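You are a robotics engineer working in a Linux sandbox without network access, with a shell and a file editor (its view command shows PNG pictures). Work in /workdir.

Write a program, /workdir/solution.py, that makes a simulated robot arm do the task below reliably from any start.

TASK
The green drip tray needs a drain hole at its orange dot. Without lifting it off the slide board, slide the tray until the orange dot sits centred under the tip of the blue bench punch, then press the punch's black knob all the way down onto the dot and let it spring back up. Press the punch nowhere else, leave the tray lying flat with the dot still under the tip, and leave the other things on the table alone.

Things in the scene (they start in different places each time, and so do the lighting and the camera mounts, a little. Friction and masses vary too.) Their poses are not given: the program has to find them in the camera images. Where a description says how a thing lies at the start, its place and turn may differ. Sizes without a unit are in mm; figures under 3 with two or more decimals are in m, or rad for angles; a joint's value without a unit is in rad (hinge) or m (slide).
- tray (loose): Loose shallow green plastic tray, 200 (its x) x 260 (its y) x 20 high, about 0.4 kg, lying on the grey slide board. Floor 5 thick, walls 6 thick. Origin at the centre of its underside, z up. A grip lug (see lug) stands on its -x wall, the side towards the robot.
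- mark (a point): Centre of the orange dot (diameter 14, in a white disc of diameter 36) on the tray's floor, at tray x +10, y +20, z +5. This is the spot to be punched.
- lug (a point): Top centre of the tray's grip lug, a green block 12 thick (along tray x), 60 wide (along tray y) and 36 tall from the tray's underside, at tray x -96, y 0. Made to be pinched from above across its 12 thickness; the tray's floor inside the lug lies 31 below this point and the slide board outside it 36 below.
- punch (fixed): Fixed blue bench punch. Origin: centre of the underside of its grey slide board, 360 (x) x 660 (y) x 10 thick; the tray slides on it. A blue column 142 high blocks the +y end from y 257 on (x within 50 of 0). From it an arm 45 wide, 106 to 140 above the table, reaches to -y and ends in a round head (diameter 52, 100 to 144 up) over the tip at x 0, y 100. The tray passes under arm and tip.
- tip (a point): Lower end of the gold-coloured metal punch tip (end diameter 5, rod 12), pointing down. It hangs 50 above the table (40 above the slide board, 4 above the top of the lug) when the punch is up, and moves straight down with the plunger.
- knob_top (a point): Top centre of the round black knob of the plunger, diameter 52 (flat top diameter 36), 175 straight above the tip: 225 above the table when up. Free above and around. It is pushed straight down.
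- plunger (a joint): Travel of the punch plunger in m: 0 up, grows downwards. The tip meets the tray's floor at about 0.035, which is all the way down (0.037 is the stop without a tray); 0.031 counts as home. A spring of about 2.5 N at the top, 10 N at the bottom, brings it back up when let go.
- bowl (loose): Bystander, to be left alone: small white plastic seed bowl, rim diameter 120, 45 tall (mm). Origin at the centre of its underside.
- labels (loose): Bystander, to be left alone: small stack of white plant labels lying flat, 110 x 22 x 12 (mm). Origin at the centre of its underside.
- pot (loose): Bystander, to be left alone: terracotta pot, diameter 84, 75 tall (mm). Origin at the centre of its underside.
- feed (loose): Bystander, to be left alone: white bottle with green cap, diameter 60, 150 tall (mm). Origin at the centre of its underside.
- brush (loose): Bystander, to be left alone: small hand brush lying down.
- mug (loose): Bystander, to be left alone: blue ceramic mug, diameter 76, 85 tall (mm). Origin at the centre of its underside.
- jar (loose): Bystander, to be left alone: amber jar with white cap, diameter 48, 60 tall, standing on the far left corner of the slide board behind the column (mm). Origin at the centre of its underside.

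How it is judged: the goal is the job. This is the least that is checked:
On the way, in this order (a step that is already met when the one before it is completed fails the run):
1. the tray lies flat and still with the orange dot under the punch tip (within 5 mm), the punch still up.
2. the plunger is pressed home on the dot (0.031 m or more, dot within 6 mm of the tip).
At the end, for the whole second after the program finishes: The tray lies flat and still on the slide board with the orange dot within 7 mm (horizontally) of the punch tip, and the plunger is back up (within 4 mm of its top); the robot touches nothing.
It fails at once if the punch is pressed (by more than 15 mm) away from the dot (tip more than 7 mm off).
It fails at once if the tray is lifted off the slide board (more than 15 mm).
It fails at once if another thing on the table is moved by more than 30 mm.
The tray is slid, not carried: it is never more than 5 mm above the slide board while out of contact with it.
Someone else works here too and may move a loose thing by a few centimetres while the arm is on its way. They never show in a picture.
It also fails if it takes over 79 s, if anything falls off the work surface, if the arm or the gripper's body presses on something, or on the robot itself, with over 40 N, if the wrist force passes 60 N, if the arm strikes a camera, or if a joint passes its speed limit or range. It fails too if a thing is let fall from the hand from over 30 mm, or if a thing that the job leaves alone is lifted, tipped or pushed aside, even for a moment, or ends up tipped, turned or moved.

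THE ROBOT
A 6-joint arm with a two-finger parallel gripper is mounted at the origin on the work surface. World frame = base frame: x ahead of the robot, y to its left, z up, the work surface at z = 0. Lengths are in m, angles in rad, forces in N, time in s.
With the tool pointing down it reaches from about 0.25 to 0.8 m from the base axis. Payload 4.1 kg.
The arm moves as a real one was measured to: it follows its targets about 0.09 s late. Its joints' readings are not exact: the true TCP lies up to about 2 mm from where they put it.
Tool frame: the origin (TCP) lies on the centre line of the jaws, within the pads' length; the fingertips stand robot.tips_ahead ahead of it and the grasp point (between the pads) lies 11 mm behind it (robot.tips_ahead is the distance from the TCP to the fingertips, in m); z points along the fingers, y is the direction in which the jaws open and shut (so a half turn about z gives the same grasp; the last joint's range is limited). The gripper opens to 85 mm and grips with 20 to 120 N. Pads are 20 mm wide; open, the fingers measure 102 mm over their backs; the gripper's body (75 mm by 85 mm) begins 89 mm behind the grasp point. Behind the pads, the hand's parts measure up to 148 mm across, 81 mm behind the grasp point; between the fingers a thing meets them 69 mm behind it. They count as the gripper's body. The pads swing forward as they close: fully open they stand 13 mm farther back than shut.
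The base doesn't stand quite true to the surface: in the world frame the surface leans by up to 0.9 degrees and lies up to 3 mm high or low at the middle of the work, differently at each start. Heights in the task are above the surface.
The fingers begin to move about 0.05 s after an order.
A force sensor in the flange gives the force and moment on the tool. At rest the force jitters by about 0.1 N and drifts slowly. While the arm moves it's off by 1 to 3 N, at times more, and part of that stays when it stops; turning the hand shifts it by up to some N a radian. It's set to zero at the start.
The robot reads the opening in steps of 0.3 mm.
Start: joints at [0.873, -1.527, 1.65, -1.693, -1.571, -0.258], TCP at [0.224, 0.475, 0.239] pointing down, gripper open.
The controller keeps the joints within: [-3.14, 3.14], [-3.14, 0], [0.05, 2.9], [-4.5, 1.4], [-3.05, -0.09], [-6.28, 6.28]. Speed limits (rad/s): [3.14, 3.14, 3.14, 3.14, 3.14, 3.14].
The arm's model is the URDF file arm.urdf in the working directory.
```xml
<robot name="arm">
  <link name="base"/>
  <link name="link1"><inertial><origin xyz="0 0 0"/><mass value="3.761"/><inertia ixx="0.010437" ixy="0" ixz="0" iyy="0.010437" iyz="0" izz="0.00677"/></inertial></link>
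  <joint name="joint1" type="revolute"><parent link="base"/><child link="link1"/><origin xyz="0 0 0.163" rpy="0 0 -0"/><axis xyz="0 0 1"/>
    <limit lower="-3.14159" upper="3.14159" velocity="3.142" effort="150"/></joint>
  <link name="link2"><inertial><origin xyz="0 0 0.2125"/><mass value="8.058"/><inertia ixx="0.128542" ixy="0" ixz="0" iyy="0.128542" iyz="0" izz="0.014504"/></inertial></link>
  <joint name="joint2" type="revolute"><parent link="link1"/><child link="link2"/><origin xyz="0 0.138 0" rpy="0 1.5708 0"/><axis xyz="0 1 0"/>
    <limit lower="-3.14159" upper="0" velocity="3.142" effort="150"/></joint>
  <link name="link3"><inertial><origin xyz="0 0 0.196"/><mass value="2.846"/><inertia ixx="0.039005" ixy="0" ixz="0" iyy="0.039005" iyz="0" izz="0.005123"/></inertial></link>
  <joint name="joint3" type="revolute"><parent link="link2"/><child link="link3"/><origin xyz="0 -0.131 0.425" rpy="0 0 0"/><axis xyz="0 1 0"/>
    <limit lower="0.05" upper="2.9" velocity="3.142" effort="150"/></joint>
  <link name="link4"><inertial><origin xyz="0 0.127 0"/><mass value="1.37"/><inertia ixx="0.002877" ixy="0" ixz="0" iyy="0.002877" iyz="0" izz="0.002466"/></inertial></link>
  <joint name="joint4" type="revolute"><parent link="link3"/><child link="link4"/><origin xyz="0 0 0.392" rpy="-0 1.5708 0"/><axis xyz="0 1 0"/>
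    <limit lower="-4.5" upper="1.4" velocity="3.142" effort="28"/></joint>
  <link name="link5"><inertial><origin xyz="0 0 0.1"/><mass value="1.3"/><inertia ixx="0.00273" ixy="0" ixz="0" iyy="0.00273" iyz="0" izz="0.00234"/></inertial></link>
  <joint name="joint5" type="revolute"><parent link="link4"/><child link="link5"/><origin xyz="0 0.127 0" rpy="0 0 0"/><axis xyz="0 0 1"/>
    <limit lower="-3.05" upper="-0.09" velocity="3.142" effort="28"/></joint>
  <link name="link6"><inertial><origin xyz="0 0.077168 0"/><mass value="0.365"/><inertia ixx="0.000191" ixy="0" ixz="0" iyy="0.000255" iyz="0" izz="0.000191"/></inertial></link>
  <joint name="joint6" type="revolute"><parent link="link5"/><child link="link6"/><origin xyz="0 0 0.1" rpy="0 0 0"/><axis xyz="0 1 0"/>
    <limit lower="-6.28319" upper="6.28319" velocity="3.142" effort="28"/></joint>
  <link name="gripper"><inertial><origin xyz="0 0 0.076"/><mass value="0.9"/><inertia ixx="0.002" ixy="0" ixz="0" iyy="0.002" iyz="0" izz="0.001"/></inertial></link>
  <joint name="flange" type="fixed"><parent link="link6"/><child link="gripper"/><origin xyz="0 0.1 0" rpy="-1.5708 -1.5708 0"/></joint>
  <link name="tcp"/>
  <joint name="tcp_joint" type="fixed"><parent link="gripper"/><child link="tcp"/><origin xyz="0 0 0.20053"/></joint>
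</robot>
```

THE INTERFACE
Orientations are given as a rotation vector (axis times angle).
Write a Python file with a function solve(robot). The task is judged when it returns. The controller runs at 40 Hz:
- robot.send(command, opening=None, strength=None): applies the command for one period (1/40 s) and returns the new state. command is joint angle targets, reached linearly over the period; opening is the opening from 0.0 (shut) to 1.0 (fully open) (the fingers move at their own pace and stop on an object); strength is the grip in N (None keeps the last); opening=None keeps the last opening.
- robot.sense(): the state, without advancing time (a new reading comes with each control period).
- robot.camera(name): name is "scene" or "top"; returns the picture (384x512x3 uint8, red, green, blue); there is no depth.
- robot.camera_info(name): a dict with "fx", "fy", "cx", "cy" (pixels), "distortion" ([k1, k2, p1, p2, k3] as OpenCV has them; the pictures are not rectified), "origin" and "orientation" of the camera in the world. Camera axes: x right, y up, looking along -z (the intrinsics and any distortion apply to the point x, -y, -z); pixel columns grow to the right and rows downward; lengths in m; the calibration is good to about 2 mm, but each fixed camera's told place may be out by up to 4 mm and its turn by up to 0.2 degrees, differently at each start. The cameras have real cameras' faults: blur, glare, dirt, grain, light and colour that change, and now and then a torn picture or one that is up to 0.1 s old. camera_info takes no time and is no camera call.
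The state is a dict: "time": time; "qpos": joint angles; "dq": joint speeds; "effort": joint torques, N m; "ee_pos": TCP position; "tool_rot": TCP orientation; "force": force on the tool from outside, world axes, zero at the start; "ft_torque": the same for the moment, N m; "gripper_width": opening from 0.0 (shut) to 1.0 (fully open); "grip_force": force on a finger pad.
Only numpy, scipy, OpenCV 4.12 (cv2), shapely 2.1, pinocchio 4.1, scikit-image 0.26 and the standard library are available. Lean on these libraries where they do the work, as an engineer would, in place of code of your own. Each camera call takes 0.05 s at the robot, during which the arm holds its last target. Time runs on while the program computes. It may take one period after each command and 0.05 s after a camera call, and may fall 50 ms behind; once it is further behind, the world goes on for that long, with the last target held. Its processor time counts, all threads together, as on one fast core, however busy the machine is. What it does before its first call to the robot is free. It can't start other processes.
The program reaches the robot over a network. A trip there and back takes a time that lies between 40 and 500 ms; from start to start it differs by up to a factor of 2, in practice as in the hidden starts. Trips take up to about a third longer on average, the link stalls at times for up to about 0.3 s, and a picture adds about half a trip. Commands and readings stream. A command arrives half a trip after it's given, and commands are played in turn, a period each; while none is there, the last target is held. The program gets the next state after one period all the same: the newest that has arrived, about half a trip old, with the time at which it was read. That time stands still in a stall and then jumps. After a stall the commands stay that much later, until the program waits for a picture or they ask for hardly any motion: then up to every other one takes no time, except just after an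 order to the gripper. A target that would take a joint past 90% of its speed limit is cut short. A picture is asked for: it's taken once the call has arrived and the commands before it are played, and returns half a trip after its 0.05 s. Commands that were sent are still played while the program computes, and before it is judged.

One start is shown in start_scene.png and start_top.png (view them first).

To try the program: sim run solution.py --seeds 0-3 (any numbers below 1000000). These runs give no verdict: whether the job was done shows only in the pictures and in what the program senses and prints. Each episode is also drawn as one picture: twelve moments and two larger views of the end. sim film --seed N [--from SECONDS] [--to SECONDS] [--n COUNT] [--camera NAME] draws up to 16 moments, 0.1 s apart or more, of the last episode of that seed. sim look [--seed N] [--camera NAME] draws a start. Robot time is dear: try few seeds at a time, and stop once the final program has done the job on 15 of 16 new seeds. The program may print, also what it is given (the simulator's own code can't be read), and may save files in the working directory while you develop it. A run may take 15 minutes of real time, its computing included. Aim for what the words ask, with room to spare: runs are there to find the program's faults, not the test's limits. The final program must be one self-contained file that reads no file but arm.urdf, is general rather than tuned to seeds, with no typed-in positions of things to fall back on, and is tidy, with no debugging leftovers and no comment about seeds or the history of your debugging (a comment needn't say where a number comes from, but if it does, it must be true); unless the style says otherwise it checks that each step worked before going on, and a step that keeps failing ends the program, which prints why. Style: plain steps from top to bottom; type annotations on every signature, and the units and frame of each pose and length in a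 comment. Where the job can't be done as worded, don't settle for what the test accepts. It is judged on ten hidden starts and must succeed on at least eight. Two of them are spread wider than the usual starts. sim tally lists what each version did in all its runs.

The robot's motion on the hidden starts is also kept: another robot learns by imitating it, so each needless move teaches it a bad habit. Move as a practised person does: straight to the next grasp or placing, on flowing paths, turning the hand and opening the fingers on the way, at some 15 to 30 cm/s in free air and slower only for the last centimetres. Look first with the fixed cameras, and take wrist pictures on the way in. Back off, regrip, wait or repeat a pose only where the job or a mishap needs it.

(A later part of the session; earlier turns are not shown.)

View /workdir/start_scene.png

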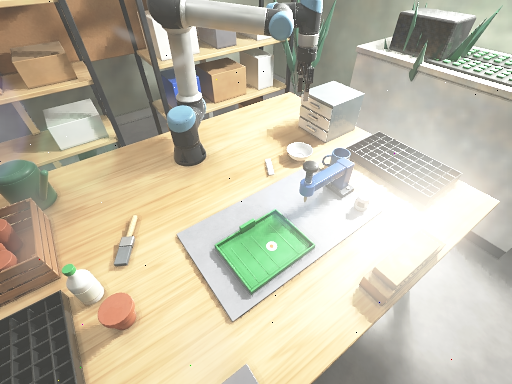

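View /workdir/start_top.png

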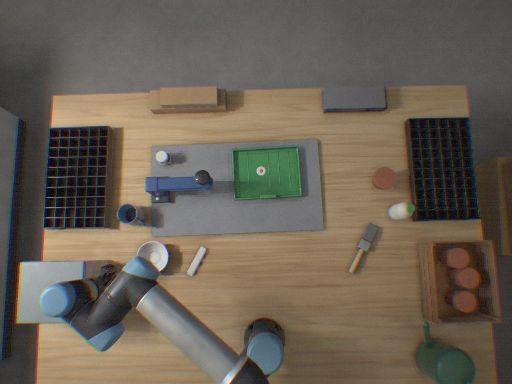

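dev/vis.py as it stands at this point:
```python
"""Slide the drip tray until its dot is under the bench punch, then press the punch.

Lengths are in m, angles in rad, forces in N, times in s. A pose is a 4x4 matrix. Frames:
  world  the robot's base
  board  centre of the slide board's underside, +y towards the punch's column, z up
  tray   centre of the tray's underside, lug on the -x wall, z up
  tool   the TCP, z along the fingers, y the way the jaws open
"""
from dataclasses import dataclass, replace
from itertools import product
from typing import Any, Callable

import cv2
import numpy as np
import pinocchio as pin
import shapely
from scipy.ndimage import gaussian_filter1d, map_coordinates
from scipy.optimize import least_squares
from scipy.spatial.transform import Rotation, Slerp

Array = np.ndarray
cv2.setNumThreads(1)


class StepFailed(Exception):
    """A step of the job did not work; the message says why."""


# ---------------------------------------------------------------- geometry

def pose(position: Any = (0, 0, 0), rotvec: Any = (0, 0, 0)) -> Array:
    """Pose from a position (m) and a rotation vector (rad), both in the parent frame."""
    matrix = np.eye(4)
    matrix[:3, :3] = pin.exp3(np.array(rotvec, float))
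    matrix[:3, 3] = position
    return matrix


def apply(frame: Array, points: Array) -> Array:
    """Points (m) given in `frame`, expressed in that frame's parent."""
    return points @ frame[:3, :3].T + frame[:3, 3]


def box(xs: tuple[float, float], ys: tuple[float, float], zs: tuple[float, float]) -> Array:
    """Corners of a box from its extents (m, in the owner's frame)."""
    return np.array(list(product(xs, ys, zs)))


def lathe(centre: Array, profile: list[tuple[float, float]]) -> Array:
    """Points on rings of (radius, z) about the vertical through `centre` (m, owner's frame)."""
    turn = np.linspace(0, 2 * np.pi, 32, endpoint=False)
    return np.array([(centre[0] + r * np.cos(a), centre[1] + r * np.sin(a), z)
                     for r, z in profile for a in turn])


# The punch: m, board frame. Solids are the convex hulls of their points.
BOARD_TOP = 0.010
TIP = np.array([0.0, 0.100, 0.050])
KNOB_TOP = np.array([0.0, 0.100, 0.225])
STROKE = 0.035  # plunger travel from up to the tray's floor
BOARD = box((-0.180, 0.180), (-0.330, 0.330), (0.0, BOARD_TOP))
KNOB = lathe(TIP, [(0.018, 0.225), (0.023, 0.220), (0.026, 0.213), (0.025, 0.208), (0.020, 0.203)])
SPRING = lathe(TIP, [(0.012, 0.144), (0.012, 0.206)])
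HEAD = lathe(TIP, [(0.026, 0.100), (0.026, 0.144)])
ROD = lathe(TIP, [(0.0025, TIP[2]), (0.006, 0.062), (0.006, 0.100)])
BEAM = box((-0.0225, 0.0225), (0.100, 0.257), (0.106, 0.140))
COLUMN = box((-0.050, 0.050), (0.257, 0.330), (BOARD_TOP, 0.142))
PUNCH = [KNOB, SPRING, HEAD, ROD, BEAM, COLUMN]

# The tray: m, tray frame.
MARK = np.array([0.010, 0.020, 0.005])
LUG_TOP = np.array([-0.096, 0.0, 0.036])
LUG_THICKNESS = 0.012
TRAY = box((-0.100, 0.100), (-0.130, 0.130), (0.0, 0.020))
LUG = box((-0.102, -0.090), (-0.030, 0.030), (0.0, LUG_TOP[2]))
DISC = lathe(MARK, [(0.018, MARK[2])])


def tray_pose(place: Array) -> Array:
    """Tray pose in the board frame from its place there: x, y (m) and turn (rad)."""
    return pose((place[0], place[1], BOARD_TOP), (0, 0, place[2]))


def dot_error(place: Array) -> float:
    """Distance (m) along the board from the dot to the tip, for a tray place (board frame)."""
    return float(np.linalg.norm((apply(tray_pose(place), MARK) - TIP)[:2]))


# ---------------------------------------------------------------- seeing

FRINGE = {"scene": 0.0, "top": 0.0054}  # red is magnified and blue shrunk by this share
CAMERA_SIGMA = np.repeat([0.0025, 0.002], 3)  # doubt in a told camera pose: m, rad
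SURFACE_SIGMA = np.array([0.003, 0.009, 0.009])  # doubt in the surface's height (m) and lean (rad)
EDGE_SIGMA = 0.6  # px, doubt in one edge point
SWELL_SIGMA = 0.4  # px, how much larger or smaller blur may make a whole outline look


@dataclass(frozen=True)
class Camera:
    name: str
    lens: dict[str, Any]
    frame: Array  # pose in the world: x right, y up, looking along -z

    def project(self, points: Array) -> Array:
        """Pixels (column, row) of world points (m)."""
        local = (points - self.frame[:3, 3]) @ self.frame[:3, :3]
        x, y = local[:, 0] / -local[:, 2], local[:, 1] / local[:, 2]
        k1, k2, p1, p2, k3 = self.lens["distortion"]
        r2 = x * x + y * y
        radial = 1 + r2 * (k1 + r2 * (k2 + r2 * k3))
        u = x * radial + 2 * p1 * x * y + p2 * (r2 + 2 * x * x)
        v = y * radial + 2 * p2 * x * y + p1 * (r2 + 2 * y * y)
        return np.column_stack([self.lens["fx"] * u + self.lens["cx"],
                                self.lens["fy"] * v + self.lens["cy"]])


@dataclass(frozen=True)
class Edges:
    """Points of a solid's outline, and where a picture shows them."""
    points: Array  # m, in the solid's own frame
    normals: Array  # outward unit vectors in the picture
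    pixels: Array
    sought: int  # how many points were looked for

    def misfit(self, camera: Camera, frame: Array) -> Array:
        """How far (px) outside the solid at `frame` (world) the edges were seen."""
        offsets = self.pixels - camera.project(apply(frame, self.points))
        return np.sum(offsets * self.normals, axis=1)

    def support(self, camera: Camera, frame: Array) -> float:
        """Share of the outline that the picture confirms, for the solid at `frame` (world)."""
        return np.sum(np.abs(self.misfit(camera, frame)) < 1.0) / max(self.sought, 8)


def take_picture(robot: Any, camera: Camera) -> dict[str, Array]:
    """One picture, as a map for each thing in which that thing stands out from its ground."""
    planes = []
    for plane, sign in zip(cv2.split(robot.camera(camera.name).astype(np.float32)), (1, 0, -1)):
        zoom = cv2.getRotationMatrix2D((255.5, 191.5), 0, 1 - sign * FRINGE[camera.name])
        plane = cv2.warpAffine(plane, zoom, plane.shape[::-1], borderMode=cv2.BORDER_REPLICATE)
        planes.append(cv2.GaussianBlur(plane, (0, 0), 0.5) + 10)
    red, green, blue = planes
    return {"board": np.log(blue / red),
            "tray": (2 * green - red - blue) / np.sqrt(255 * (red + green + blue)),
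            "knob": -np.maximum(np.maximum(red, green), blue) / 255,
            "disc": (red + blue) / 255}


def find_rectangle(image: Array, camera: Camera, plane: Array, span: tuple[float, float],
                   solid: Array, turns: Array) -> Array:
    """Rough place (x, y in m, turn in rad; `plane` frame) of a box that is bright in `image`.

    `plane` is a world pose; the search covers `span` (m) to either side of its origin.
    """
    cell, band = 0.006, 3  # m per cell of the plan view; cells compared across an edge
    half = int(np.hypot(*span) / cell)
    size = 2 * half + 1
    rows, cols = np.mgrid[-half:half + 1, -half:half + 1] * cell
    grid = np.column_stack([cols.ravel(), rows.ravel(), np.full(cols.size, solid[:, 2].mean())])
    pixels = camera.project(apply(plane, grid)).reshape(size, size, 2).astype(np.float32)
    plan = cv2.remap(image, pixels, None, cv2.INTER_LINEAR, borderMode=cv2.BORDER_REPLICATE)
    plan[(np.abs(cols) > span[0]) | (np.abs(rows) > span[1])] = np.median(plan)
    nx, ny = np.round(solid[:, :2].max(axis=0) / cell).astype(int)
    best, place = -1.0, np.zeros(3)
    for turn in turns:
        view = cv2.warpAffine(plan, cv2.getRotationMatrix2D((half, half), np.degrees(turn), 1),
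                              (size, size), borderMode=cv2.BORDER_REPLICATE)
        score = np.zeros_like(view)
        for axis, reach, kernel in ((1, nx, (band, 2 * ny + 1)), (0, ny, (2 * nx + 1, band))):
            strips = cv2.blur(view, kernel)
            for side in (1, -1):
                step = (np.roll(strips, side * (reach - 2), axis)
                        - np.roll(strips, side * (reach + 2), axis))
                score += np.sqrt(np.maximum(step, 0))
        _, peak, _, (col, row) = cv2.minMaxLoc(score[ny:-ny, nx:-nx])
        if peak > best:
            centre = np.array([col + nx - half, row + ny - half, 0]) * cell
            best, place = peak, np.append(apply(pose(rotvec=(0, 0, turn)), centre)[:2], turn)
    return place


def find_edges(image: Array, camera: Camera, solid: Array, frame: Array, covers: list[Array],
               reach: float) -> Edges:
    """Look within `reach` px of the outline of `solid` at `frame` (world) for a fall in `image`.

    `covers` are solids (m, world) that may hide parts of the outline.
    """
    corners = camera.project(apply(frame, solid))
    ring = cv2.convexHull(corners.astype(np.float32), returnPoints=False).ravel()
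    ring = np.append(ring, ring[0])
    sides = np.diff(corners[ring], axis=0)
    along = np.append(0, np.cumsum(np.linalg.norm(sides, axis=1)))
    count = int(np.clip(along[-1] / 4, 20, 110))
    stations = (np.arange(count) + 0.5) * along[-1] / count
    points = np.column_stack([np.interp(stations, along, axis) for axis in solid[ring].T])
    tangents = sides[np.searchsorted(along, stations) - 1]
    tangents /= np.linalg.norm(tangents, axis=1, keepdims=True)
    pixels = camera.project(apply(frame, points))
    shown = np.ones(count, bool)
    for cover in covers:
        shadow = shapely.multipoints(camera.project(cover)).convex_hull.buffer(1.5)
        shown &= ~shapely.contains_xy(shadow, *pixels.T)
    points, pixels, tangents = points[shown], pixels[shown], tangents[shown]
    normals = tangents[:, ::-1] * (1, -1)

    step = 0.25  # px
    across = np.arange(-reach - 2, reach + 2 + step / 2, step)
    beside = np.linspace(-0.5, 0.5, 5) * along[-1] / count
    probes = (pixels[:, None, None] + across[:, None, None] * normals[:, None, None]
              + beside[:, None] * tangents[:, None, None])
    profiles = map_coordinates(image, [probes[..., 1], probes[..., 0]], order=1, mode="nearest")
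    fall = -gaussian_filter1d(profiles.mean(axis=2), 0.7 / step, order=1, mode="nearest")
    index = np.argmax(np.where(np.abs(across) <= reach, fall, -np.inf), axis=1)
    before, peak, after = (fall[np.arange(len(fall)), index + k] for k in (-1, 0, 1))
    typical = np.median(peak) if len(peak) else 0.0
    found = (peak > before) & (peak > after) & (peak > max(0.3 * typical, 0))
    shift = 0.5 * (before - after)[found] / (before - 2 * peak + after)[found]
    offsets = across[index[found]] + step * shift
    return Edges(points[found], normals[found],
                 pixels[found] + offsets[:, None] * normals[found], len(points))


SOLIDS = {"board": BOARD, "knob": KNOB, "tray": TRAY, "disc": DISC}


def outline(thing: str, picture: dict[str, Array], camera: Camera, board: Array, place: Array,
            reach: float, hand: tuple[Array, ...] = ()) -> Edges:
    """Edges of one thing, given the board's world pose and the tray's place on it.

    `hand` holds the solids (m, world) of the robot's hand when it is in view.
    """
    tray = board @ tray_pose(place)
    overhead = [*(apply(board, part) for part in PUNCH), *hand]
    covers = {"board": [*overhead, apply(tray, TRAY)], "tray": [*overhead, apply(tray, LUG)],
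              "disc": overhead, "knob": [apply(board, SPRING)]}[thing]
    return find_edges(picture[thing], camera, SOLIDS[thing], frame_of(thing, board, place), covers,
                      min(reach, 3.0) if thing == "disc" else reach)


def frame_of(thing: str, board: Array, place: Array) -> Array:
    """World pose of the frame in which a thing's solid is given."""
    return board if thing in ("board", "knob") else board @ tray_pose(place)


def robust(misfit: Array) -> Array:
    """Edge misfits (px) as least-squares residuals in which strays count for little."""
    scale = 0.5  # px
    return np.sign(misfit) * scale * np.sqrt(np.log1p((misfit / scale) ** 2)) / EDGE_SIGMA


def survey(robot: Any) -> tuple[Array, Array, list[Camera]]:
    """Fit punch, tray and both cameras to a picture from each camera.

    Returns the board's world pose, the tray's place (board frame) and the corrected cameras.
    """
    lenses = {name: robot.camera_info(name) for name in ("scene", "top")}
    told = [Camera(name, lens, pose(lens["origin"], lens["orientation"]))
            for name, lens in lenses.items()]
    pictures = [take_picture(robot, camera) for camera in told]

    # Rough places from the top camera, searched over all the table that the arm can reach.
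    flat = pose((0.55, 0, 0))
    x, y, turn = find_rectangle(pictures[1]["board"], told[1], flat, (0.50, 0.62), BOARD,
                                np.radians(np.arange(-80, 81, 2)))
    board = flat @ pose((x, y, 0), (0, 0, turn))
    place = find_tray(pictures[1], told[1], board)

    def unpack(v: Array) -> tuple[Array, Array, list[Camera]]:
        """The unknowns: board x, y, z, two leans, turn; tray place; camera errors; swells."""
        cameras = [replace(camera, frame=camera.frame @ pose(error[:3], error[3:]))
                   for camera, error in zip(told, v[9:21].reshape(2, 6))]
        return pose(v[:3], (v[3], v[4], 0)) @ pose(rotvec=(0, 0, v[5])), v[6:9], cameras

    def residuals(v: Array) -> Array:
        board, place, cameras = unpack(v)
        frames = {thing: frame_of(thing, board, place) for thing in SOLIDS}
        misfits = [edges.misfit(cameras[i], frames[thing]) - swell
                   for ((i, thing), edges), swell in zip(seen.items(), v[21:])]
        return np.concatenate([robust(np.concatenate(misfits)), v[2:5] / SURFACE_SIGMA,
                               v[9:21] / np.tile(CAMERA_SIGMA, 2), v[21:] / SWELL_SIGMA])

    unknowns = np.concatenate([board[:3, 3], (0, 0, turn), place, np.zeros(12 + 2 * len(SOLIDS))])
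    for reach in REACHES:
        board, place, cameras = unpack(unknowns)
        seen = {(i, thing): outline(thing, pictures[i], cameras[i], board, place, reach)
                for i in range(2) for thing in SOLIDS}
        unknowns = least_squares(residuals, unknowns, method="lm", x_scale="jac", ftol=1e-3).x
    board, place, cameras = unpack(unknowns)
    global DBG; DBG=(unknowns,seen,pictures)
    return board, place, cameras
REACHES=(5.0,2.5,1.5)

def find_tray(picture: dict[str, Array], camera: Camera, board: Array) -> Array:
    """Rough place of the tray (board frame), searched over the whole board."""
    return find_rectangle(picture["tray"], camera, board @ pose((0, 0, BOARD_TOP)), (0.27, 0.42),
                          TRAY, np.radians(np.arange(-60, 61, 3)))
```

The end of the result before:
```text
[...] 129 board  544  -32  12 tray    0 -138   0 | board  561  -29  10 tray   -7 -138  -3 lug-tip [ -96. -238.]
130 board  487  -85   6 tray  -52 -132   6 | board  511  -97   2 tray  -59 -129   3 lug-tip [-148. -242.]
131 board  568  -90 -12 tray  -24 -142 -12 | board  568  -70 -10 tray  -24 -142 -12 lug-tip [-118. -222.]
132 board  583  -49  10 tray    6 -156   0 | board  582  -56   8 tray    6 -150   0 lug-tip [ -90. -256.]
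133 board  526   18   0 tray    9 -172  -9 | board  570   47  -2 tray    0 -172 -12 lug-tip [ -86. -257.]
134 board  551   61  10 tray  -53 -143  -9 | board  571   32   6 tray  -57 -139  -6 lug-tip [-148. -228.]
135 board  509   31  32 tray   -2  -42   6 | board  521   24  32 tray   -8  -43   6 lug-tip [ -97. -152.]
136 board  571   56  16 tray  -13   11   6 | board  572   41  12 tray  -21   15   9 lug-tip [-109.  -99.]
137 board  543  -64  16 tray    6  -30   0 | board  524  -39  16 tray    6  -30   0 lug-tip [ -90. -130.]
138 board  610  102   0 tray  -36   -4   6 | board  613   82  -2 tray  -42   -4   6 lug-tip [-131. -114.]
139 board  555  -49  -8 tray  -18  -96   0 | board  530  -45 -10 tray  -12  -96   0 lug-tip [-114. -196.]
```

```bash
cd /workdir; python3 - <<'E'
s=open('dev/vis.py').read()
s=s[:s.index('    global DBG')]
s=s.replace('for reach in REACHES:','for reach in (5.0, 2.5, 1.5):')
s=s.replace('from typing import Any, Callable','from typing import Any')
s=s.replace('import shapely\n','import shapely\nfrom scipy.interpolate import BPoly\n')
s=s.replace('''def survey(robot: Any) -> tuple[Array, Array, list[Camera]]:
    """Fit punch, tray and both cameras to a picture from each camera.

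    Returns the board's world pose, the tray's place (board frame) and the corrected cameras.
    """
    lenses = {name: robot.camera_info(name) for name in ("scene", "top")}
    told = [Camera(name, lens, pose(lens["origin"], lens["orientation"]))
            for name, lens in lenses.items()]
    pictures = [take_picture(robot, camera) for camera in told]

''','''def find_tray(picture: dict[str, Array], camera: Camera, board: Array) -> Array:
    """Rough place of the tray (board frame), searched over the whole board (world pose)."""
    return find_rectangle(picture["tray"], camera, board @ pose((0, 0, BOARD_TOP)), (0.27, 0.42),
                          TRAY, np.radians(np.arange(-60, 61, 3)))


def fit_scene(pictures: list[dict[str, Array]],
              told: list[Camera]) -> tuple[Array, Array, list[Camera]] | None:
    """Fit punch, tray and the cameras' errors to a picture from each camera (scene, top).

    Returns the board's world pose, the tray's place (board frame) and the corrected cameras,
    or None if the pictures do not bear the fit out.
    """
''')
s+='''    support = {(i, thing): edges.support(cameras[i], frame_of(thing, board, place))
               for (i, thing), edges in seen.items()}
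    sound = (all(support[i, thing] > 0.6 for i in range(2) for thing in ("board", "tray"))
             and all(max(support[0, thing], support[1, thing]) > 0.6 for thing in ("knob", "disc")))
    return (board, place, cameras) if sound else None


def fit_tray(picture: dict[str, Array], camera: Camera, board: Array, place: Array,
             hand: tuple[Array, ...]) -> Array | None:
    """The tray's place (board frame) refined from `place`, or None if it is not seen there."""
    def residuals(v: Array) -> Array:
        tray = board @ tray_pose(v[:3])
        misfits = [edges.misfit(camera, tray) - swell for edges, swell in zip(seen, v[3:])]
        return np.concatenate([robust(np.concatenate(misfits)), v[3:] / SWELL_SIGMA])

    unknowns = np.append(place, (0, 0))
    for reach in (5.0, 2.5, 1.5):
        seen = [outline(thing, picture, camera, board, unknowns[:3], reach, hand)
                for thing in ("tray", "disc")]
        if len(seen[0].points) < 15:
            return None
        unknowns = least_squares(residuals, unknowns, method="lm", x_scale="jac", ftol=1e-3).x
    place = unknowns[:3]
    rim, disc = (edges.support(camera, board @ tray_pose(place)) for edges in seen)
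    return place if rim > 0.6 and (disc > 0.6 or seen[1].sought < 10) else None


def survey(robot: Any) -> tuple[Array, Array, list[Camera]]:
    """The board's world pose, the tray's place on it and the corrected cameras."""
    lenses = {name: robot.camera_info(name) for name in ("scene", "top")}
    told = [Camera(name, lens, pose(lens["origin"], lens["orientation"]))
            for name, lens in lenses.items()]
    for _ in range(4):
        fit = fit_scene([take_picture(robot, camera) for camera in told], told)
        if fit is not None:
            return fit
    raise StepFailed("the cameras do not show the punch and the tray")


def look_at_tray(arm: "Arm", cameras: list[Camera], expected: Array) -> Array:
    """The tray's place now (board frame), starting from where it is `expected`."""
    hand = tuple(apply(arm.board @ arm.tool, box(*part)) for part in HAND)
    scene, top = cameras
    for camera in (scene, scene, top, scene, top):
        picture = take_picture(arm.robot, camera)
        place = fit_tray(picture, camera, arm.board, expected, hand)
        if place is None:
            place = fit_tray(picture, camera, arm.board, find_tray(picture, camera, arm.board), hand)
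        if place is not None:
            return place
    raise StepFailed("the cameras no longer show the tray")


# ---------------------------------------------------------------- moving

PERIOD = 0.025
FULL_OPENING = 0.085
AIR_SPEED = 0.28  # m/s
SLIDE_SPEED = 0.16  # m/s
NEAR_SPEED = 0.08  # m/s, for the last centimetres
TURN_SPEED = 1.0  # rad/s
RAMP = 0.35  # s to reach a path's speed
FINGERS_DOWN = pose(rotvec=np.array([1, 1, 0]) * np.pi / np.sqrt(2))  # jaws along the parent's x

# The hand as boxes: extents in x, y and z (m, tool frame).
HAND = [((-0.014, 0.014), (-0.036, 0.036), (-0.045, 0.008)),   # fingers, half open
        ((-0.020, 0.020), (-0.072, 0.072), (-0.125, -0.045)),  # their linkage
        ((-0.038, 0.038), (-0.043, 0.043), (-0.200, -0.095)),  # body
        ((-0.060, 0.060), (-0.060, 0.060), (-0.360, -0.200))]  # wrist
# The punch as balls: centre and radius (m, board frame).
PUNCH_BALLS = np.array([(0, TIP[1], z, 0.026) for z in np.linspace(0.10, 0.21, 12)]
                       + [(0, TIP[1], z, 0.008) for z in (0.055, 0.07)]
                       + [(0, y, 0.123, 0.028) for y in np.linspace(0.13, 0.27, 8)]
                       + [(0, 0.29, z, 0.060) for z in (0.03, 0.07, 0.11)])


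def clearance(tools: Array) -> float:
    """Least gap (m) between the punch and the hand, over tool poses in the board frame."""
    centres = (PUNCH_BALLS[:, :3] - tools[:, None, :3, 3]) @ tools[:, :3, :3]
    extents = np.array(HAND)
    outside = centres[:, :, None] - np.clip(centres[:, :, None], extents[..., 0], extents[..., 1])
    return float(np.min(np.linalg.norm(outside, axis=-1) - PUNCH_BALLS[:, 3:]))


def curve(start: Array, goal: Array, speed: float, via: tuple[Array, ...] = ()) -> Array:
    """Tool poses, one a period, along a Bezier curve at `speed` (m/s); all in the board frame.

    `via` are the curve's inner control points (m). The hand turns on the way.
    """
    controls = np.array([start[:3, 3], *via, goal[:3, 3]])
    points = BPoly(controls[:, None], [0, 1])(np.linspace(0, 1, 200))
    along = np.append(0, np.cumsum(np.linalg.norm(np.diff(points, axis=0), axis=1)))
    ends = Rotation.from_matrix([start[:3, :3], goal[:3, :3]])
    cruise = max(along[-1] / speed, (ends[0].inv() * ends[1]).magnitude() / TURN_SPEED, 0.1)
    pace = np.convolve(np.ones(int(np.ceil(cruise / PERIOD))), np.hanning(RAMP / PERIOD + 2)[1:-1])
    progress = np.minimum(np.cumsum(pace) / pace.sum(), 1.0)
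    tools = np.tile(np.eye(4), (len(progress), 1, 1))
    tools[:, :3, :3] = Slerp([0, 1], ends)(progress).as_matrix()
    tools[:, :3, 3] = np.column_stack([np.interp(progress * along[-1], along, p) for p in points.T])
    return tools


def route(start: Array, goal: Array, speed: float, leave: Any = (0, 0, 0),
          arrive: Any = (0, 0, 0)) -> Array:
    """A curve that swings round the robot's side of the punch no wider than it has to.

    It sets off towards start + `leave` and comes in from goal + `arrive` (m, board frame).
    """
    margin = min(0.030, 0.8 * clearance(np.array([start, goal])))
    first, last = start[:3, 3] + leave, goal[:3, 3] + arrive
    for swing in np.arange(0, 0.4, 0.02):
        wide = np.array([-swing, 0, 0])
        tools = curve(start, goal, speed, (first, first + wide, last + wide, last))
        if clearance(tools) >= margin:
            return tools
    raise StepFailed("there is no clear way round the punch")


class Arm:
    """The robot, commanded by tool poses in the board frame."""

    def __init__(self, robot: Any, model: pin.Model, board: Array) -> None:
        self.robot, self.model, self.data = robot, model, model.createData()
        self.board = board  # world pose
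        self.tcp = model.getFrameId("tcp")
        self.state = robot.sense()
        self.joints = np.array(self.state["qpos"])  # the last targets
        self.tool = self.measured()  # the last commanded pose

    def measured(self) -> Array:
        """The tool's pose (board frame) in the newest reading."""
        return np.linalg.inv(self.board) @ pose(self.state["ee_pos"], self.state["tool_rot"])

    def force(self) -> Array:
        """Force on the tool (N, board axes) in the newest reading."""
        return self.state["force"] @ self.board[:3, :3]

    def width(self) -> float:
        """Gap between the pads (m) in the newest reading."""
        return self.state["gripper_width"] * FULL_OPENING

    def step(self, tool: Array, width: float | None = None) -> None:
        """Command a tool pose (board frame) and, if given, a gap (m) for one period."""
        goal, joints = pin.SE3(self.board @ tool), self.joints.copy()
        for _ in range(10):
            pin.framesForwardKinematics(self.model, self.data, joints)
            error = pin.log6(self.data.oMf[self.tcp].actInv(goal)).vector
            if np.linalg.norm(error) < 1e-6:
                break
            jacobian = pin.computeFrameJacobian(self.model, self.data, joints, self.tcp)
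            joints += np.linalg.solve(jacobian, error)
        else:
            raise StepFailed("the path leaves the arm's reach")
        self.joints, self.tool = joints, tool
        if width is None:
            self.state = self.robot.send(joints)
        else:
            self.state = self.robot.send(joints, width / FULL_OPENING, GRIP)

    def follow(self, tools: Array, width: float | None = None) -> None:
        """Run through tool poses (board frame), setting the gap (m) on the way. Stops on a bump."""
        before = self.force()
        for tool in tools:
            self.step(tool, width)
            width = None
            if np.linalg.norm(self.force() - before) > BUMP:
                raise StepFailed("the hand ran into something")

    def hold(self, seconds: float, width: float | None = None) -> None:
        """Stay put, setting the gap (m) if given."""
        for _ in range(round(seconds / PERIOD)):
            self.step(self.tool, width)
            width = None


# ---------------------------------------------------------------- the job

GRIP = 40.0  # N
BUMP = 35.0  # N, a change of force that no move should meet
GRASP = np.array([LUG_TOP[0], -0.010, 0.024])  # TCP on the lug (m, tray frame)
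HOVER = 0.050  # m back along the fingers from the grasp
OPEN_WIDTH, RELEASE_WIDTH = 0.048, 0.028  # m between the pads
GOAL = np.array([*(TIP - MARK)[:2], 0.0])  # tray place (board frame): dot under the tip, square
CENTRED, PRESSABLE = 0.0015, 0.0030  # m from dot to tip: to stop sliding, to go on and press
KNOB_GAP = 0.015  # m between fingertips and knob before and after the press


def choose_grasp(tool: Array, place: Array) -> Array:
    """Tool pose on the lug (tray frame) for a hand now at `tool` and a tray at `place` (board frame).

    The hand leans away from the punch, about the jaws' axis, only if upright it would be too near.
    """
    tray = tray_pose(place)
    upright = max((FINGERS_DOWN @ pose(rotvec=(0, 0, turn)) for turn in (0, np.pi)),
                  key=lambda down: (tray @ down)[:3, 1] @ tool[:3, 1])
    for lean in np.radians([0, 10, 20, 30, 40]):
        grasp = pose(GRASP, (lean, 0, 0)) @ upright
        if clearance(np.array([tray @ grasp, tray @ grasp @ pose((0, 0, -HOVER))])) > 0.020:
            return grasp
    raise StepFailed("the lug is too near the punch to be gripped")


def grip_lug(arm: Arm, cameras: list[Camera], place: Array) -> Array:
    """Pinch the lug of the tray last seen at `place`; returns its place once held (board frame)."""
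    for _ in range(5):
        grasp = choose_grasp(arm.tool, place)
        hover = tray_pose(place) @ grasp @ pose((0, 0, -HOVER))
        distance = np.linalg.norm(hover[:3, 3] - arm.tool[:3, 3])
        arm.follow(route(arm.tool, hover, AIR_SPEED, arrive=-0.2 * distance * hover[:3, 2]),
                   OPEN_WIDTH)

        # The tray may have been moved while the arm was on its way.
        place = look_at_tray(arm, cameras, place)
        target = tray_pose(place) @ grasp
        above = (target @ pose((0, 0, -HOVER)))[:3, 3]
        if np.linalg.norm(above - hover[:3, 3]) > 0.008:
            continue
        arm.follow(curve(arm.tool, target, NEAR_SPEED, (above, above)))

        arm.hold(0.45, 0.0)
        place = look_at_tray(arm, cameras, place)
        for _ in range(round(1.0 / PERIOD)):
            arm.hold(PERIOD)
            if arm.state["grip_force"] > 0.5 * GRIP:
                break
        offset = (np.linalg.inv(tray_pose(place)) @ arm.tool)[:2, 3] - LUG_TOP[:2]
        if abs(arm.width() - LUG_THICKNESS) < 0.003 and np.all(np.abs(offset) < (0.010, 0.025)):
            return place
        print("The pinch missed the lug; trying again.")
        arm.hold(0.3, RELEASE_WIDTH)
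        arm.follow(curve(arm.tool, hover, NEAR_SPEED))
    raise StepFailed("could not get hold of the lug")


def slide_tray(arm: Arm, cameras: list[Camera], place: Array) -> Array:
    """Slide the held tray from `place` until its dot is under the tip; returns its new place."""
    goal = tray_pose(GOAL) @ np.linalg.inv(tray_pose(place)) @ arm.tool
    path = route(arm.tool, goal, SLIDE_SPEED)
    for _ in range(4):
        arm.follow(path)
        arm.hold(0.15)  # the arm lags, and a picture may be a little old
        place = look_at_tray(arm, cameras, GOAL)
        print("dot error", dot_error(place), place)
        if dot_error(place) < CENTRED:
            return place
        shift = (TIP - apply(tray_pose(place), MARK)) * (1, 1, 0)
        path = curve(arm.tool, pose(shift) @ arm.tool, NEAR_SPEED)
    raise StepFailed("the dot will not stay under the tip")


def go_to_knob(arm: Arm) -> None:
    """Let go of the lug and bring the shut fingertips just above the knob."""
    arm.hold(0.25, RELEASE_WIDTH)
    turn = np.arctan2(arm.tool[1, 1], arm.tool[0, 1])
    above = pose(KNOB_TOP + (0, 0, KNOB_GAP + arm.robot.tips_ahead), (0, 0, turn)) @ FINGERS_DOWN
    path = route(arm.tool, above, AIR_SPEED, leave=-0.17 * arm.tool[:3, 2], arrive=(-0.03, 0, 0.03))
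    clear = int(np.argmax(path[:, 2, 3] > arm.tool[2, 3] + HOVER))
    arm.follow(path[:clear])
    arm.follow(path[clear:], 0.0)


def press_knob(arm: Arm) -> None:
    above = arm.tool
    arm.hold(0.1)
    rest = arm.force()[2]
    arm.follow(curve(above, pose((0, 0, -KNOB_GAP - 0.026)) @ above, 0.05))
    for _ in range(300):
        arm.step(pose((0, 0, -0.003 * PERIOD)) @ arm.tool)
        if arm.force()[2] - rest > 17:
            break
    arm.hold(0.3)
    arm.robot.camera("scene")
    arm.follow(curve(arm.tool, above, NEAR_SPEED))


def do_job(robot: Any, model: pin.Model) -> None:
    board, place, cameras = survey(robot)
    arm = Arm(robot, model, board)
    for _ in range(3):
        place = grip_lug(arm, cameras, place)
        place = slide_tray(arm, cameras, place)
        go_to_knob(arm)
        place = look_at_tray(arm, cameras, place)
        print("dot error", dot_error(place), place)
        if dot_error(place) < PRESSABLE:
            break
        print("The tray has shifted since it was let go; sliding it back.")
    else:
        raise StepFailed("the tray keeps shifting after it is let go")
    press_knob(arm)
    place = look_at_tray(arm, cameras, place)
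    print("dot error", dot_error(place), place)


def solve(robot: Any) -> None:
    model = pin.buildModelFromUrdf("arm.urdf")
    try:
        do_job(robot, model)
    except StepFailed as failure:
        print(f"Stopped: {failure}.")
'''
open('solution.py','w').write(s)
E
cat > dev/wrap.txt <<'E'

import pickle as _pk
class _Spy:
    def __init__(s,r): s.r=r; s.tips_ahead=r.tips_ahead; s.log=[]; s.pics=[]; s.ev=[]
    def sense(s): return s.r.sense()
    def camera_info(s,n): return s.r.camera_info(n)
    def camera(s,n):
        im=s.r.camera(n); s.pics.append((n,len(s.log),s.r.sense()['time'],im)); return im
    def send(s,q,o=None,g=None):
        st=s.r.send(q,o,g); s.log.append((np.array(q),o,st)); return st
_solve=solve
def solve(robot):
    spy=_Spy(robot); g=globals()
    def wrap(name):
        f=g[name]
        def w(*a,**k):
            i=len(spy.log); out=f(*a,**k)
            o=out
            if name=='survey': o=(out[0],out[1],[c.frame for c in out[2]])
            extra=(a[0].tool.copy(),) if name=='look_at_tray' else ()
            spy.ev.append((name,i,len(spy.log),o,*extra)); return out
        g[name]=w
    for n in('survey','look_at_tray','grip_lug','slide_tray','go_to_knob','press_knob'): wrap(n)
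    try: _solve(spy)
    finally:
        info={c:robot.camera_info(c) for c in('scene','top')}
        k=int(abs(info['top']['origin'][0])*1e7)%100000
        _pk.dump(dict(info=info,log=spy.log,pics=spy.pics,ev=spy.ev),open(f'dev/runs/r{k}.pkl','wb')); print('saved',k)
E
mkdir -p dev/runs
cat > dev/dry.py <<'E'
# kinematic check of the planner over many layouts
import sys; sys.path.insert(0,'/workdir'); import solution as S, numpy as np, pinocchio as pin
m=pin.buildModelFromUrdf('/workdir/arm.urdf'); d=m.createData(); f=m.getFrameId('tcp')
class F:
    tips_ahead=.008
    def __init__(s): s.q=np.array([0.873,-1.527,1.65,-1.693,-1.571,-0.258]); s.Q=[s.q]; s.P=[]
    def sense(s):
        pin.framesForwardKinematics(m,d,s.q); T=d.oMf[f]
        return dict(qpos=s.q,ee_pos=T.translation.copy(),tool_rot=pin.log3(T.rotation),force=np.zeros(3),gripper_width=.14,grip_force=40,time=0)
    def send(s,q,o=None,g=None): s.q=q; s.Q.append(q); r=s.sense(); s.P.append(r['ee_pos']); return r
rng=np.random.default_rng(0); bad=0; res=[]
for i in range(300):
    b=S.pose((rng.uniform(.46,.68),rng.uniform(-.15,.15),0),(0,0,rng.uniform(-.8,.8)))
    p=np.array([rng.uniform(-.07,.07),rng.uniform(-.19,.07),rng.uniform(-.6,.6)])
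    r=F(); a=S.Arm(r,m,b); S.look_at_tray=lambda a,c,e:e; S.print=lambda *a:None
    try:
        g=S.choose_grasp(a.tool,p); S.grip_lug(a,None,p); n1=len(r.Q); S.slide_tray(a,None,p); n2=len(r.Q); cl=S.clearance(a.tool[None]); S.go_to_knob(a); n3=len(r.Q)
        if i%3==0: S.grip_lug(a,None,S.GOAL+rng.uniform(-.03,.03,3))
    except S.StepFailed as e:
        print(i,e,len(r.Q),b[:2,3].round(2),np.arctan2(b[1,0],b[0,0]).round(2),p.round(3),(S.apply(S.tray_pose(p),S.LUG_TOP)-S.TIP).round(3)); continue
    Q=np.array(r.Q); P=np.array(r.P); L=np.append(0,np.cumsum(np.linalg.norm(np.diff(P,axis=0),axis=1)))
    res.append([np.degrees(np.arccos(-g[2,2])),np.abs(np.diff(Q,axis=0)).max()*40,np.hypot(*P[:,:2].T).min(),Q[:,2].min(),Q[:,2].max(),L[n1-2]/np.linalg.norm(P[n1-2]-P[0]),(L[n2-2]-L[n1-2])/np.linalg.norm(P[n2-2]-P[n1-2]),L[n3-2]-L[n2-2],cl,P[n2:n3-1,2].max()])
np.set_printoptions(precision=3,suppress=True,linewidth=150)
print('lean qd rmin q3min q3max approach slide lift clear zmax');print(np.percentile(res,[0,50,90,100],axis=0))
E
OMP_NUM_THREADS=1 python3 dev/dry.py
```

```text
0 the lug is too near the punch to be gripped 271 [ 0.6  -0.07] -0.73 [-0.068  0.021  0.495] [-0.152 -0.124 -0.004]
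3 the lug is too near the punch to be gripped 315 [0.49 0.05] 0.24 [ 0.016 -0.09   0.597] [-0.063 -0.244 -0.004]
6 there is no clear way round the punch 333 [ 0.59 -0.05] -0.17 [ 0.055 -0.131  0.148] [-0.04  -0.245 -0.004]
9 there is no clear way round the punch 256 [ 0.59 -0.06] 0.28 [-0.042  0.055 -0.162] [-0.137 -0.03  -0.004]
12 the lug is too near the punch to be gripped 339 [0.55 0.07] 0.34 [ 0.06  -0.16   0.275] [-0.032 -0.286 -0.004]
15 there is no clear way round the punch 289 [ 0.58 -0.02] 0.69 [-0.064  0.     0.137] [-0.159 -0.113 -0.004]
18 there is no clear way round the punch 287 [ 0.66 -0.08] -0.6 [-0.03  -0.038  0.065] [-0.125 -0.144 -0.004]
21 there is no clear way round the punch 304 [ 0.64 -0.03] 0.53 [-0.069 -0.095 -0.506] [-0.153 -0.149 -0.004]
24 the lug is too near the punch to be gripped 308 [0.65 0.  ] -0.25 [ 0.069 -0.108 -0.381] [-0.02  -0.172 -0.004]
27 there is no clear way round the punch 367 [ 0.59 -0.09] 0.04 [ 0.003 -0.167  0.578] [-0.077 -0.319 -0.004]
30 there is no clear way round the punch 314 [ 0.5  -0.03] -0.7 [ 0.032 -0.167 -0.126] [-0.064 -0.255 -0.004]
33 there is no clear way round the punch 276 [0.56 0.  ] 0.46 [-0.057 -0.04  -0.363] [-0.147 -0.105 -0.004]
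36 the lug is too near the punch to be gripped 255 [0.68 0.08] -0.02 [-0.011  0.038 -0.496] [-0.095 -0.016 -0.004]
39 there is no clear way round the punch 327 [0.61 0.1 ] 0.77 [ 0.048 -0.08   0.576] [-0.032 -0.232 -0.004]
42 the lug is too near the punch to be gripped 286 [0.55 0.03] -0.6 [ 0.061 -0.012  0.389] [-0.028 -0.149 -0.004]
45 the lug is too near the punch to be gripped 235 [0.49 0.07] -0.35 [-0.043  0.034  0.077] [-0.139 -0.073 -0.004]
48 the lug is too near the punch to be gripped 336 [0.63 0.02] -0.44 [ 0.008 -0.187  0.256] [-0.085 -0.311 -0.004]
51 there is no clear way round the punch 294 [ 0.66 -0.05] -0.42 [ 0.045 -0.038 -0.028] [-0.051 -0.135 -0.004]
54 the lug is too near the punch to be gripped 249 [ 0.57 -0.02] -0.74 [-0.043  0.056 -0.405] [-0.131 -0.006 -0.004]
57 there is no clear way round the punch 359 [ 0.55 -0.09] 0.7 [-0.057 -0.189 -0.212] [-0.151 -0.268 -0.004]
60 the lug is too near the punch to be gripped 303 [ 0.58 -0.08] 0.44 [-0.046 -0.04   0.043] [-0.142 -0.144 -0.004]
63 there is no clear way round the punch 237 [0.5  0.14] 0.27 [ 0.004  0.029 -0.016] [-0.092 -0.07  -0.004]
65 the lug is too near the punch to be gripped 1 [ 0.67 -0.03] -0.54 [ 0.053  0.043 -0.542] [-0.029 -0.008 -0.004]
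66 the lug is too near the punch to be gripped 302 [0.5  0.04] 0.46 [ 0.015 -0.14  -0.459] [-0.071 -0.198 -0.004]
69 there is no clear way round the punch 304 [0.54 0.04] 0.28 [ 0.008 -0.089  0.149] [-0.087 -0.204 -0.004]
72 there is no clear way round the punch 279 [ 0.46 -0.01] -0.51 [0.066 0.043 0.553] [-0.016 -0.107 -0.004]
75 the lug is too near the punch to be gripped 311 [0.63 0.03] -0.28 [ 0.03  -0.064  0.599] [-0.049 -0.218 -0.004]
78 there is no clear way round the punch 286 [0.52 0.07] 0.11 [ 0.056 -0.074 -0.112] [-0.039 -0.163 -0.004]
81 there is no clear way round the punch 248 [0.5  0.09] -0.76 [-0.018 -0.067 -0.34 ] [-0.108 -0.135 -0.004]
84 there is no clear way round the punch 268 [ 0.48 -0.05] 0.68 [-0.004  0.043 -0.048] [-0.1   -0.053 -0.004]
87 there is no clear way round the punch 296 [ 0.5  -0.02] -0.19 [-0.053 -0.079  0.148] [-0.148 -0.193 -0.004]
90 there is no clear way round the punch 279 [0.52 0.13] -0.76 [-0.044 -0.127  0.278] [-0.136 -0.253 -0.004]
93 there is no clear way round the punch 256 [0.56 0.1 ] -0.52 [ 0.049  0.041 -0.509] [-0.035 -0.012 -0.004]
96 the lug is too near the punch to be gripped 276 [ 0.67 -0.14] -0.69 [-0.066 -0.017 -0.336] [-0.157 -0.085 -0.004]
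99 there is no clear way round the punch 315 [0.65 0.05] -0.36 [ 0.036 -0.077  0.579] [-0.045 -0.229 -0.004]
102 there is no clear way round the punch 276 [0.67 0.06] 0.66 [ 0.062  0.019 -0.453] [-0.024 -0.039 -0.004]
105 there is no clear way round the punch 229 [0.55 0.15] -0.14 [-0.044  0.013 -0.274] [-0.137 -0.061 -0.004]
108 the lug is too near the punch to be gripped 309 [ 0.56 -0.05] 0.37 [ 0.048 -0.106 -0.414] [-0.04  -0.168 -0.004]
111 there is no clear way round the punch 355 [ 0.46 -0.12] -0.54 [-0.02  -0.187  0.516] [-0.104 -0.334 -0.004]
114 there is no clear way round the punch 318 [0.56 0.15] 0.57 [ 0.017 -0.14   0.225] [-0.077 -0.261 -0.004]
117 there is no clear way round the punch 262 [0.65 0.02] -0.12 [-0.035  0.024  0.173] [-0.129 -0.092 -0.004]
120 the lug is too near the punch to be gripped 337 [0.57 0.01] -0.33 [-0.006 -0.178  0.371] [-0.096 -0.313 -0.004]
123 there is no clear way round the punch 270 [ 0.6 -0. ] -0.5 [0.054 0.039 0.059] [-0.042 -0.066 -0.004]
126 there is no clear way round the punch 296 [0.61 0.1 ] 0.12 [ 0.002 -0.056  0.467] [-0.083 -0.199 -0.004]
129 there is no clear way round the punch 312 [0.53 0.08] 0.42 [ 0.007 -0.145 -0.137] [-0.088 -0.232 -0.004]
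132 there is no clear way round the punch 334 [ 0.48 -0.08] 0.49 [ 0.048 -0.089  0.377] [-0.042 -0.225 -0.004]
135 there is no clear way round the punch 341 [0.54 0.02] 0.01 [ 0.018 -0.17   0.324] [-0.073 -0.301 -0.004]
138 the lug is too near the punch to be gripped 268 [0.5 0.1] 0.29 [ 0.062 -0.026 -0.33 ] [-0.029 -0.095 -0.004]
141 there is no clear way round the punch 304 [0.48 0.05] 0.48 [ 0.02  -0.1    0.072] [-0.076 -0.207 -0.004]
144 there is no clear way round the punch 260 [ 0.47 -0.07] -0.69 [-0.064 -0.046 -0.379] [-0.153 -0.111 -0.004]
147 there is no clear way round the punch 292 [0.59 0.01] 0.18 [ 0.053 -0.059 -0.145] [-0.042 -0.145 -0.004]
150 there is no clear way round the punch 310 [ 0.57 -0.  ] -0.41 [ 0.046 -0.077  0.415] [-0.042 -0.216 -0.004]
153 there is no clear way round the punch 291 [0.65 0.09] -0.58 [ 0.051 -0.055  0.292] [-0.041 -0.183 -0.004]
156 there is no clear way round the punch 291 [0.52 0.08] -0.77 [-0.052 -0.123  0.444] [-0.139 -0.264 -0.004]
159 there is no clear way round the punch 283 [ 0.62 -0.09] -0.66 [-0.046 -0.061 -0.171] [-0.141 -0.145 -0.004]
162 there is no clear way round the punch 298 [ 0.66 -0.15] 0.17 [-0.056  0.037  0.552] [-0.138 -0.114 -0.004]
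165 there is no clear way round the punch 351 [ 0.46 -0.1 ] 0.06 [ 0.015 -0.169  0.164] [-0.079 -0.284 -0.004]
168 there is no clear way round the punch 282 [ 0.66 -0.1 ] -0.38 [ 0.02   0.005 -0.54 ] [-0.062 -0.046 -0.004]
171 there is no clear way round the punch 292 [ 0.5  -0.01] -0.59 [-0.027 -0.093  0.234] [-0.12  -0.215 -0.004]
174 the lug is too near the punch to be gripped 275 [ 0.67 -0.1 ] -0.66 [-0.027 -0.023 -0.276] [-0.12  -0.097 -0.004]
177 there is no clear way round the punch 273 [0.47 0.02] -0.12 [ 0.022 -0.052 -0.1  ] [-0.073 -0.142 -0.004]
180 there is no clear way round the punch 303 [ 0.62 -0.07] -0.01 [ 0.04  -0.008  0.393] [-0.049 -0.145 -0.004]
183 the lug is too near the punch to be gripped 291 [ 0.62 -0.09] 0.68 [-0.024 -0.038 -0.476] [-0.109 -0.094 -0.004]
186 there is no clear way round the punch 258 [0.59 0.09] -0.58 [-0.059 -0.071 -0.228] [-0.152 -0.149 -0.004]
189 there is no clear way round the punch 326 [ 0.49 -0.11] -0.2 [-0.037 -0.189 -0.561] [-0.118 -0.238 -0.004]
192 there is no clear way round the punch 286 [ 0.46 -0.11] 0.49 [-0.023 -0.045 -0.533] [-0.106 -0.096 -0.004]
195 there is no clear way round the punch 265 [0.65 0.11] -0.04 [-0.065  0.003  0.348] [-0.155 -0.13  -0.004]
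198 there is no clear way round the punch 267 [ 0.56 -0.03] 0.14 [0.027 0.045 0.11 ] [-0.069 -0.066 -0.004]
201 there is no clear way round the punch 292 [ 0.63 -0.11] 0.59 [0.001 0.059 0.468] [-0.085 -0.085 -0.004]
204 there is no clear way round the punch 264 [ 0.66 -0.05] -0.29 [-0.066 -0.008 -0.47 ] [-0.151 -0.064 -0.004]
207 there is no clear way round the punch 330 [0.58 0.05] -0.55 [-0.025 -0.176  0.596] [-0.105 -0.33  -0.004]
208 the lug is too near the punch to be gripped 1 [ 0.49 -0.09] -0.78 [ 0.026  0.067 -0.49 ] [-0.058  0.013 -0.004]
210 there is no clear way round the punch 265 [0.52 0.09] -0.5 [-0.017 -0.019  0.496] [-0.101 -0.164 -0.004]
213 the lug is too near the punch to be gripped 302 [ 0.59 -0.09] 0.75 [-0.029 -0.001  0.225] [-0.122 -0.123 -0.004]
216 the lug is too near the punch to be gripped 259 [0.55 0.13] 0.3 [ 0.024 -0.005  0.05 ] [-0.072 -0.11  -0.004]
217 the lug is too near the punch to be gripped 1 [ 0.55 -0.12] -0.49 [ 0.068  0.06  -0.596] [-0.012  0.014 -0.004]
219 there is no clear way round the punch 263 [ 0.53 -0.08] 0.44 [-0.027  0.048 -0.374] [-0.117 -0.017 -0.004]
222 there is no clear way round the punch 368 [ 0.66 -0.15] 0.77 [-0.049 -0.13   0.278] [-0.141 -0.256 -0.004]
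225 the lug is too near the punch to be gripped 301 [ 0.53 -0.07] -0.02 [-0.013 -0.122 -0.512] [-0.097 -0.175 -0.004]
228 there is no clear way round the punch 283 [0.59 0.15] 0.33 [-0.042 -0.034  0.47 ] [-0.128 -0.178 -0.004]
231 there is no clear way round the punch 318 [0.54 0.1 ] -0.05 [-0.054 -0.181  0.033] [-0.15  -0.284 -0.004]
234 there is no clear way round the punch 350 [ 0.51 -0.08] 0.2 [-0.053 -0.135  0.497] [-0.138 -0.28  -0.004]
237 there is no clear way round the punch 238 [0.63 0.12] -0.32 [-0.063  0.046  0.092] [-0.158 -0.063 -0.004]
240 there is no clear way round the punch 248 [ 0.56 -0.04] 0.04 [-0.066  0.057 -0.347] [-0.156 -0.011 -0.004]
243 there is no clear way round the punch 291 [ 0.5  -0.08] 0.18 [ 0.014 -0.091 -0.589] [-0.066 -0.138 -0.004]
246 there is no clear way round the punch 362 [ 0.65 -0.02] -0.26 [ 0.055 -0.168  0.563] [-0.026 -0.319 -0.004]
249 there is no clear way round the punch 312 [0.54 0.12] 0.67 [ 0.01  -0.161 -0.289] [-0.082 -0.234 -0.004]
252 there is no clear way round the punch 319 [0.59 0.13] -0.16 [ 0.026 -0.146  0.401] [-0.062 -0.284 -0.004]
255 there is no clear way round the punch 260 [ 0.57 -0.08] -0.28 [-0.061  0.006 -0.265] [-0.154 -0.069 -0.004]
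258 there is no clear way round the punch 275 [0.48 0.03] -0.79 [ 0.032 -0.094 -0.285] [-0.06  -0.167 -0.004]
261 there is no clear way round the punch 291 [0.57 0.11] 0.28 [-0.021 -0.142 -0.546] [-0.103 -0.192 -0.004]
264 there is no clear way round the punch 313 [ 0.67 -0.09] -0.1 [-0.047 -0.106 -0.203] [-0.141 -0.186 -0.004]
267 there is no clear way round the punch 314 [ 0.65 -0.12] -0.74 [ 0.047 -0.076  0.061] [-0.049 -0.182 -0.004]
270 there is no clear way round the punch 295 [ 0.53 -0.07] -0.31 [-0.004 -0.121 -0.563] [-0.085 -0.17  -0.004]
273 there is no clear way round the punch 314 [0.67 0.1 ] -0.09 [-0.009 -0.182 -0.339] [-0.1   -0.25  -0.004]
276 there is no clear way round the punch 275 [0.62 0.08] -0.18 [-0.062 -0.01   0.555] [-0.144 -0.161 -0.004]
279 there is no clear way round the punch 250 [0.6  0.02] -0.23 [-0.039 -0.002 -0.383] [-0.128 -0.066 -0.004]
282 there is no clear way round the punch 322 [0.62 0.01] 0.35 [-0.064 -0.145 -0.216] [-0.157 -0.224 -0.004]
285 there is no clear way round the punch 302 [0.47 0.14] 0.1 [-0.059 -0.106  0.573] [-0.139 -0.258 -0.004]
288 there is no clear way round the punch 309 [0.66 0.09] -0.58 [ 0.058 -0.084  0.498] [-0.026 -0.23  -0.004]
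291 there is no clear way round the punch 288 [ 0.58 -0.05] -0.31 [-0.042 -0.099 -0.401] [-0.131 -0.161 -0.004]
294 the lug is too near the punch to be gripped 320 [ 0.6  -0.05] -0.54 [-0.004 -0.148  0.07 ] [-0.1   -0.254 -0.004]
297 there is no clear way round the punch 249 [0.62 0.04] 0.01 [-0.068  0.061 -0.584] [-0.148  0.014 -0.004]
lean qd rmin q3min q3max approach slide lift clear zmax
[[ 0.     0.821  0.217  0.815  1.768  1.119  1.     0.301  0.009  0.262]
 [ 0.     1.052  0.398  1.435  2.165  1.135  1.     0.303  0.009  0.264]
 [ 0.     1.252  0.459  1.65   2.413  1.17   1.     0.303  0.009  0.264]
 [30.     1.778  0.51   1.65   2.691  1.364  1.167  0.323  0.026  0.264]]
```

```bash
cd /workdir; python3 - <<'E'
s=open('solution.py').read()
a=s.index('    for lean in np.radians([0, 10'); b=s.index('def grip_lug')
s=s[:a]+'''    grasps = [pose(GRASP, (lean, 0, 0)) @ upright for lean in np.radians([0, 10, 20, 30, 40])]
    gaps = [min(clearance(tray @ np.array([grasp, grasp @ pose((0, 0, -HOVER))])), 0.020)
            for grasp in grasps]
    if max(gaps) < 0.005:
        raise StepFailed("the lug is too near the punch to be gripped")
    return grasps[int(np.argmax(gaps))]


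'''+s[b:]
s=s.replace('''        arm.follow(route(arm.tool, hover, AIR_SPEED, arrive=-0.2 * distance * hover[:3, 2]),
                   OPEN_WIDTH)
''','''        leave = (-0.03, 0, 0.03) if clearance(arm.tool[None]) < KNOB_GAP else (0, 0, 0)
        arm.follow(route(arm.tool, hover, AIR_SPEED, leave, -0.2 * distance * hover[:3, 2]),
                   OPEN_WIDTH)
''')
open('solution.py','w').write(s)
E
OMP_NUM_THREADS=1 python3 dev/dry.py
```

```text
12 the lug is too near the punch to be gripped 339 [0.55 0.07] 0.34 [ 0.06  -0.16   0.275] [-0.032 -0.286 -0.004]
108 the lug is too near the punch to be gripped 309 [ 0.56 -0.05] 0.37 [ 0.048 -0.106 -0.414] [-0.04  -0.168 -0.004]
217 the lug is too near the punch to be gripped 1 [ 0.55 -0.12] -0.49 [ 0.068  0.06  -0.596] [-0.012  0.014 -0.004]
lean qd rmin q3min q3max approach slide lift clear zmax
[[ 0.     0.805  0.217  0.815  1.768  1.112  1.     0.301  0.009  0.262]
 [ 0.     1.088  0.399  1.428  2.183  1.135  1.     0.303  0.009  0.264]
 [ 0.     1.372  0.457  1.65   2.428  1.166  1.     0.303  0.009  0.264]
 [40.     2.127  0.51   1.65   2.691  1.364  1.167  0.337  0.032  0.264]]
```

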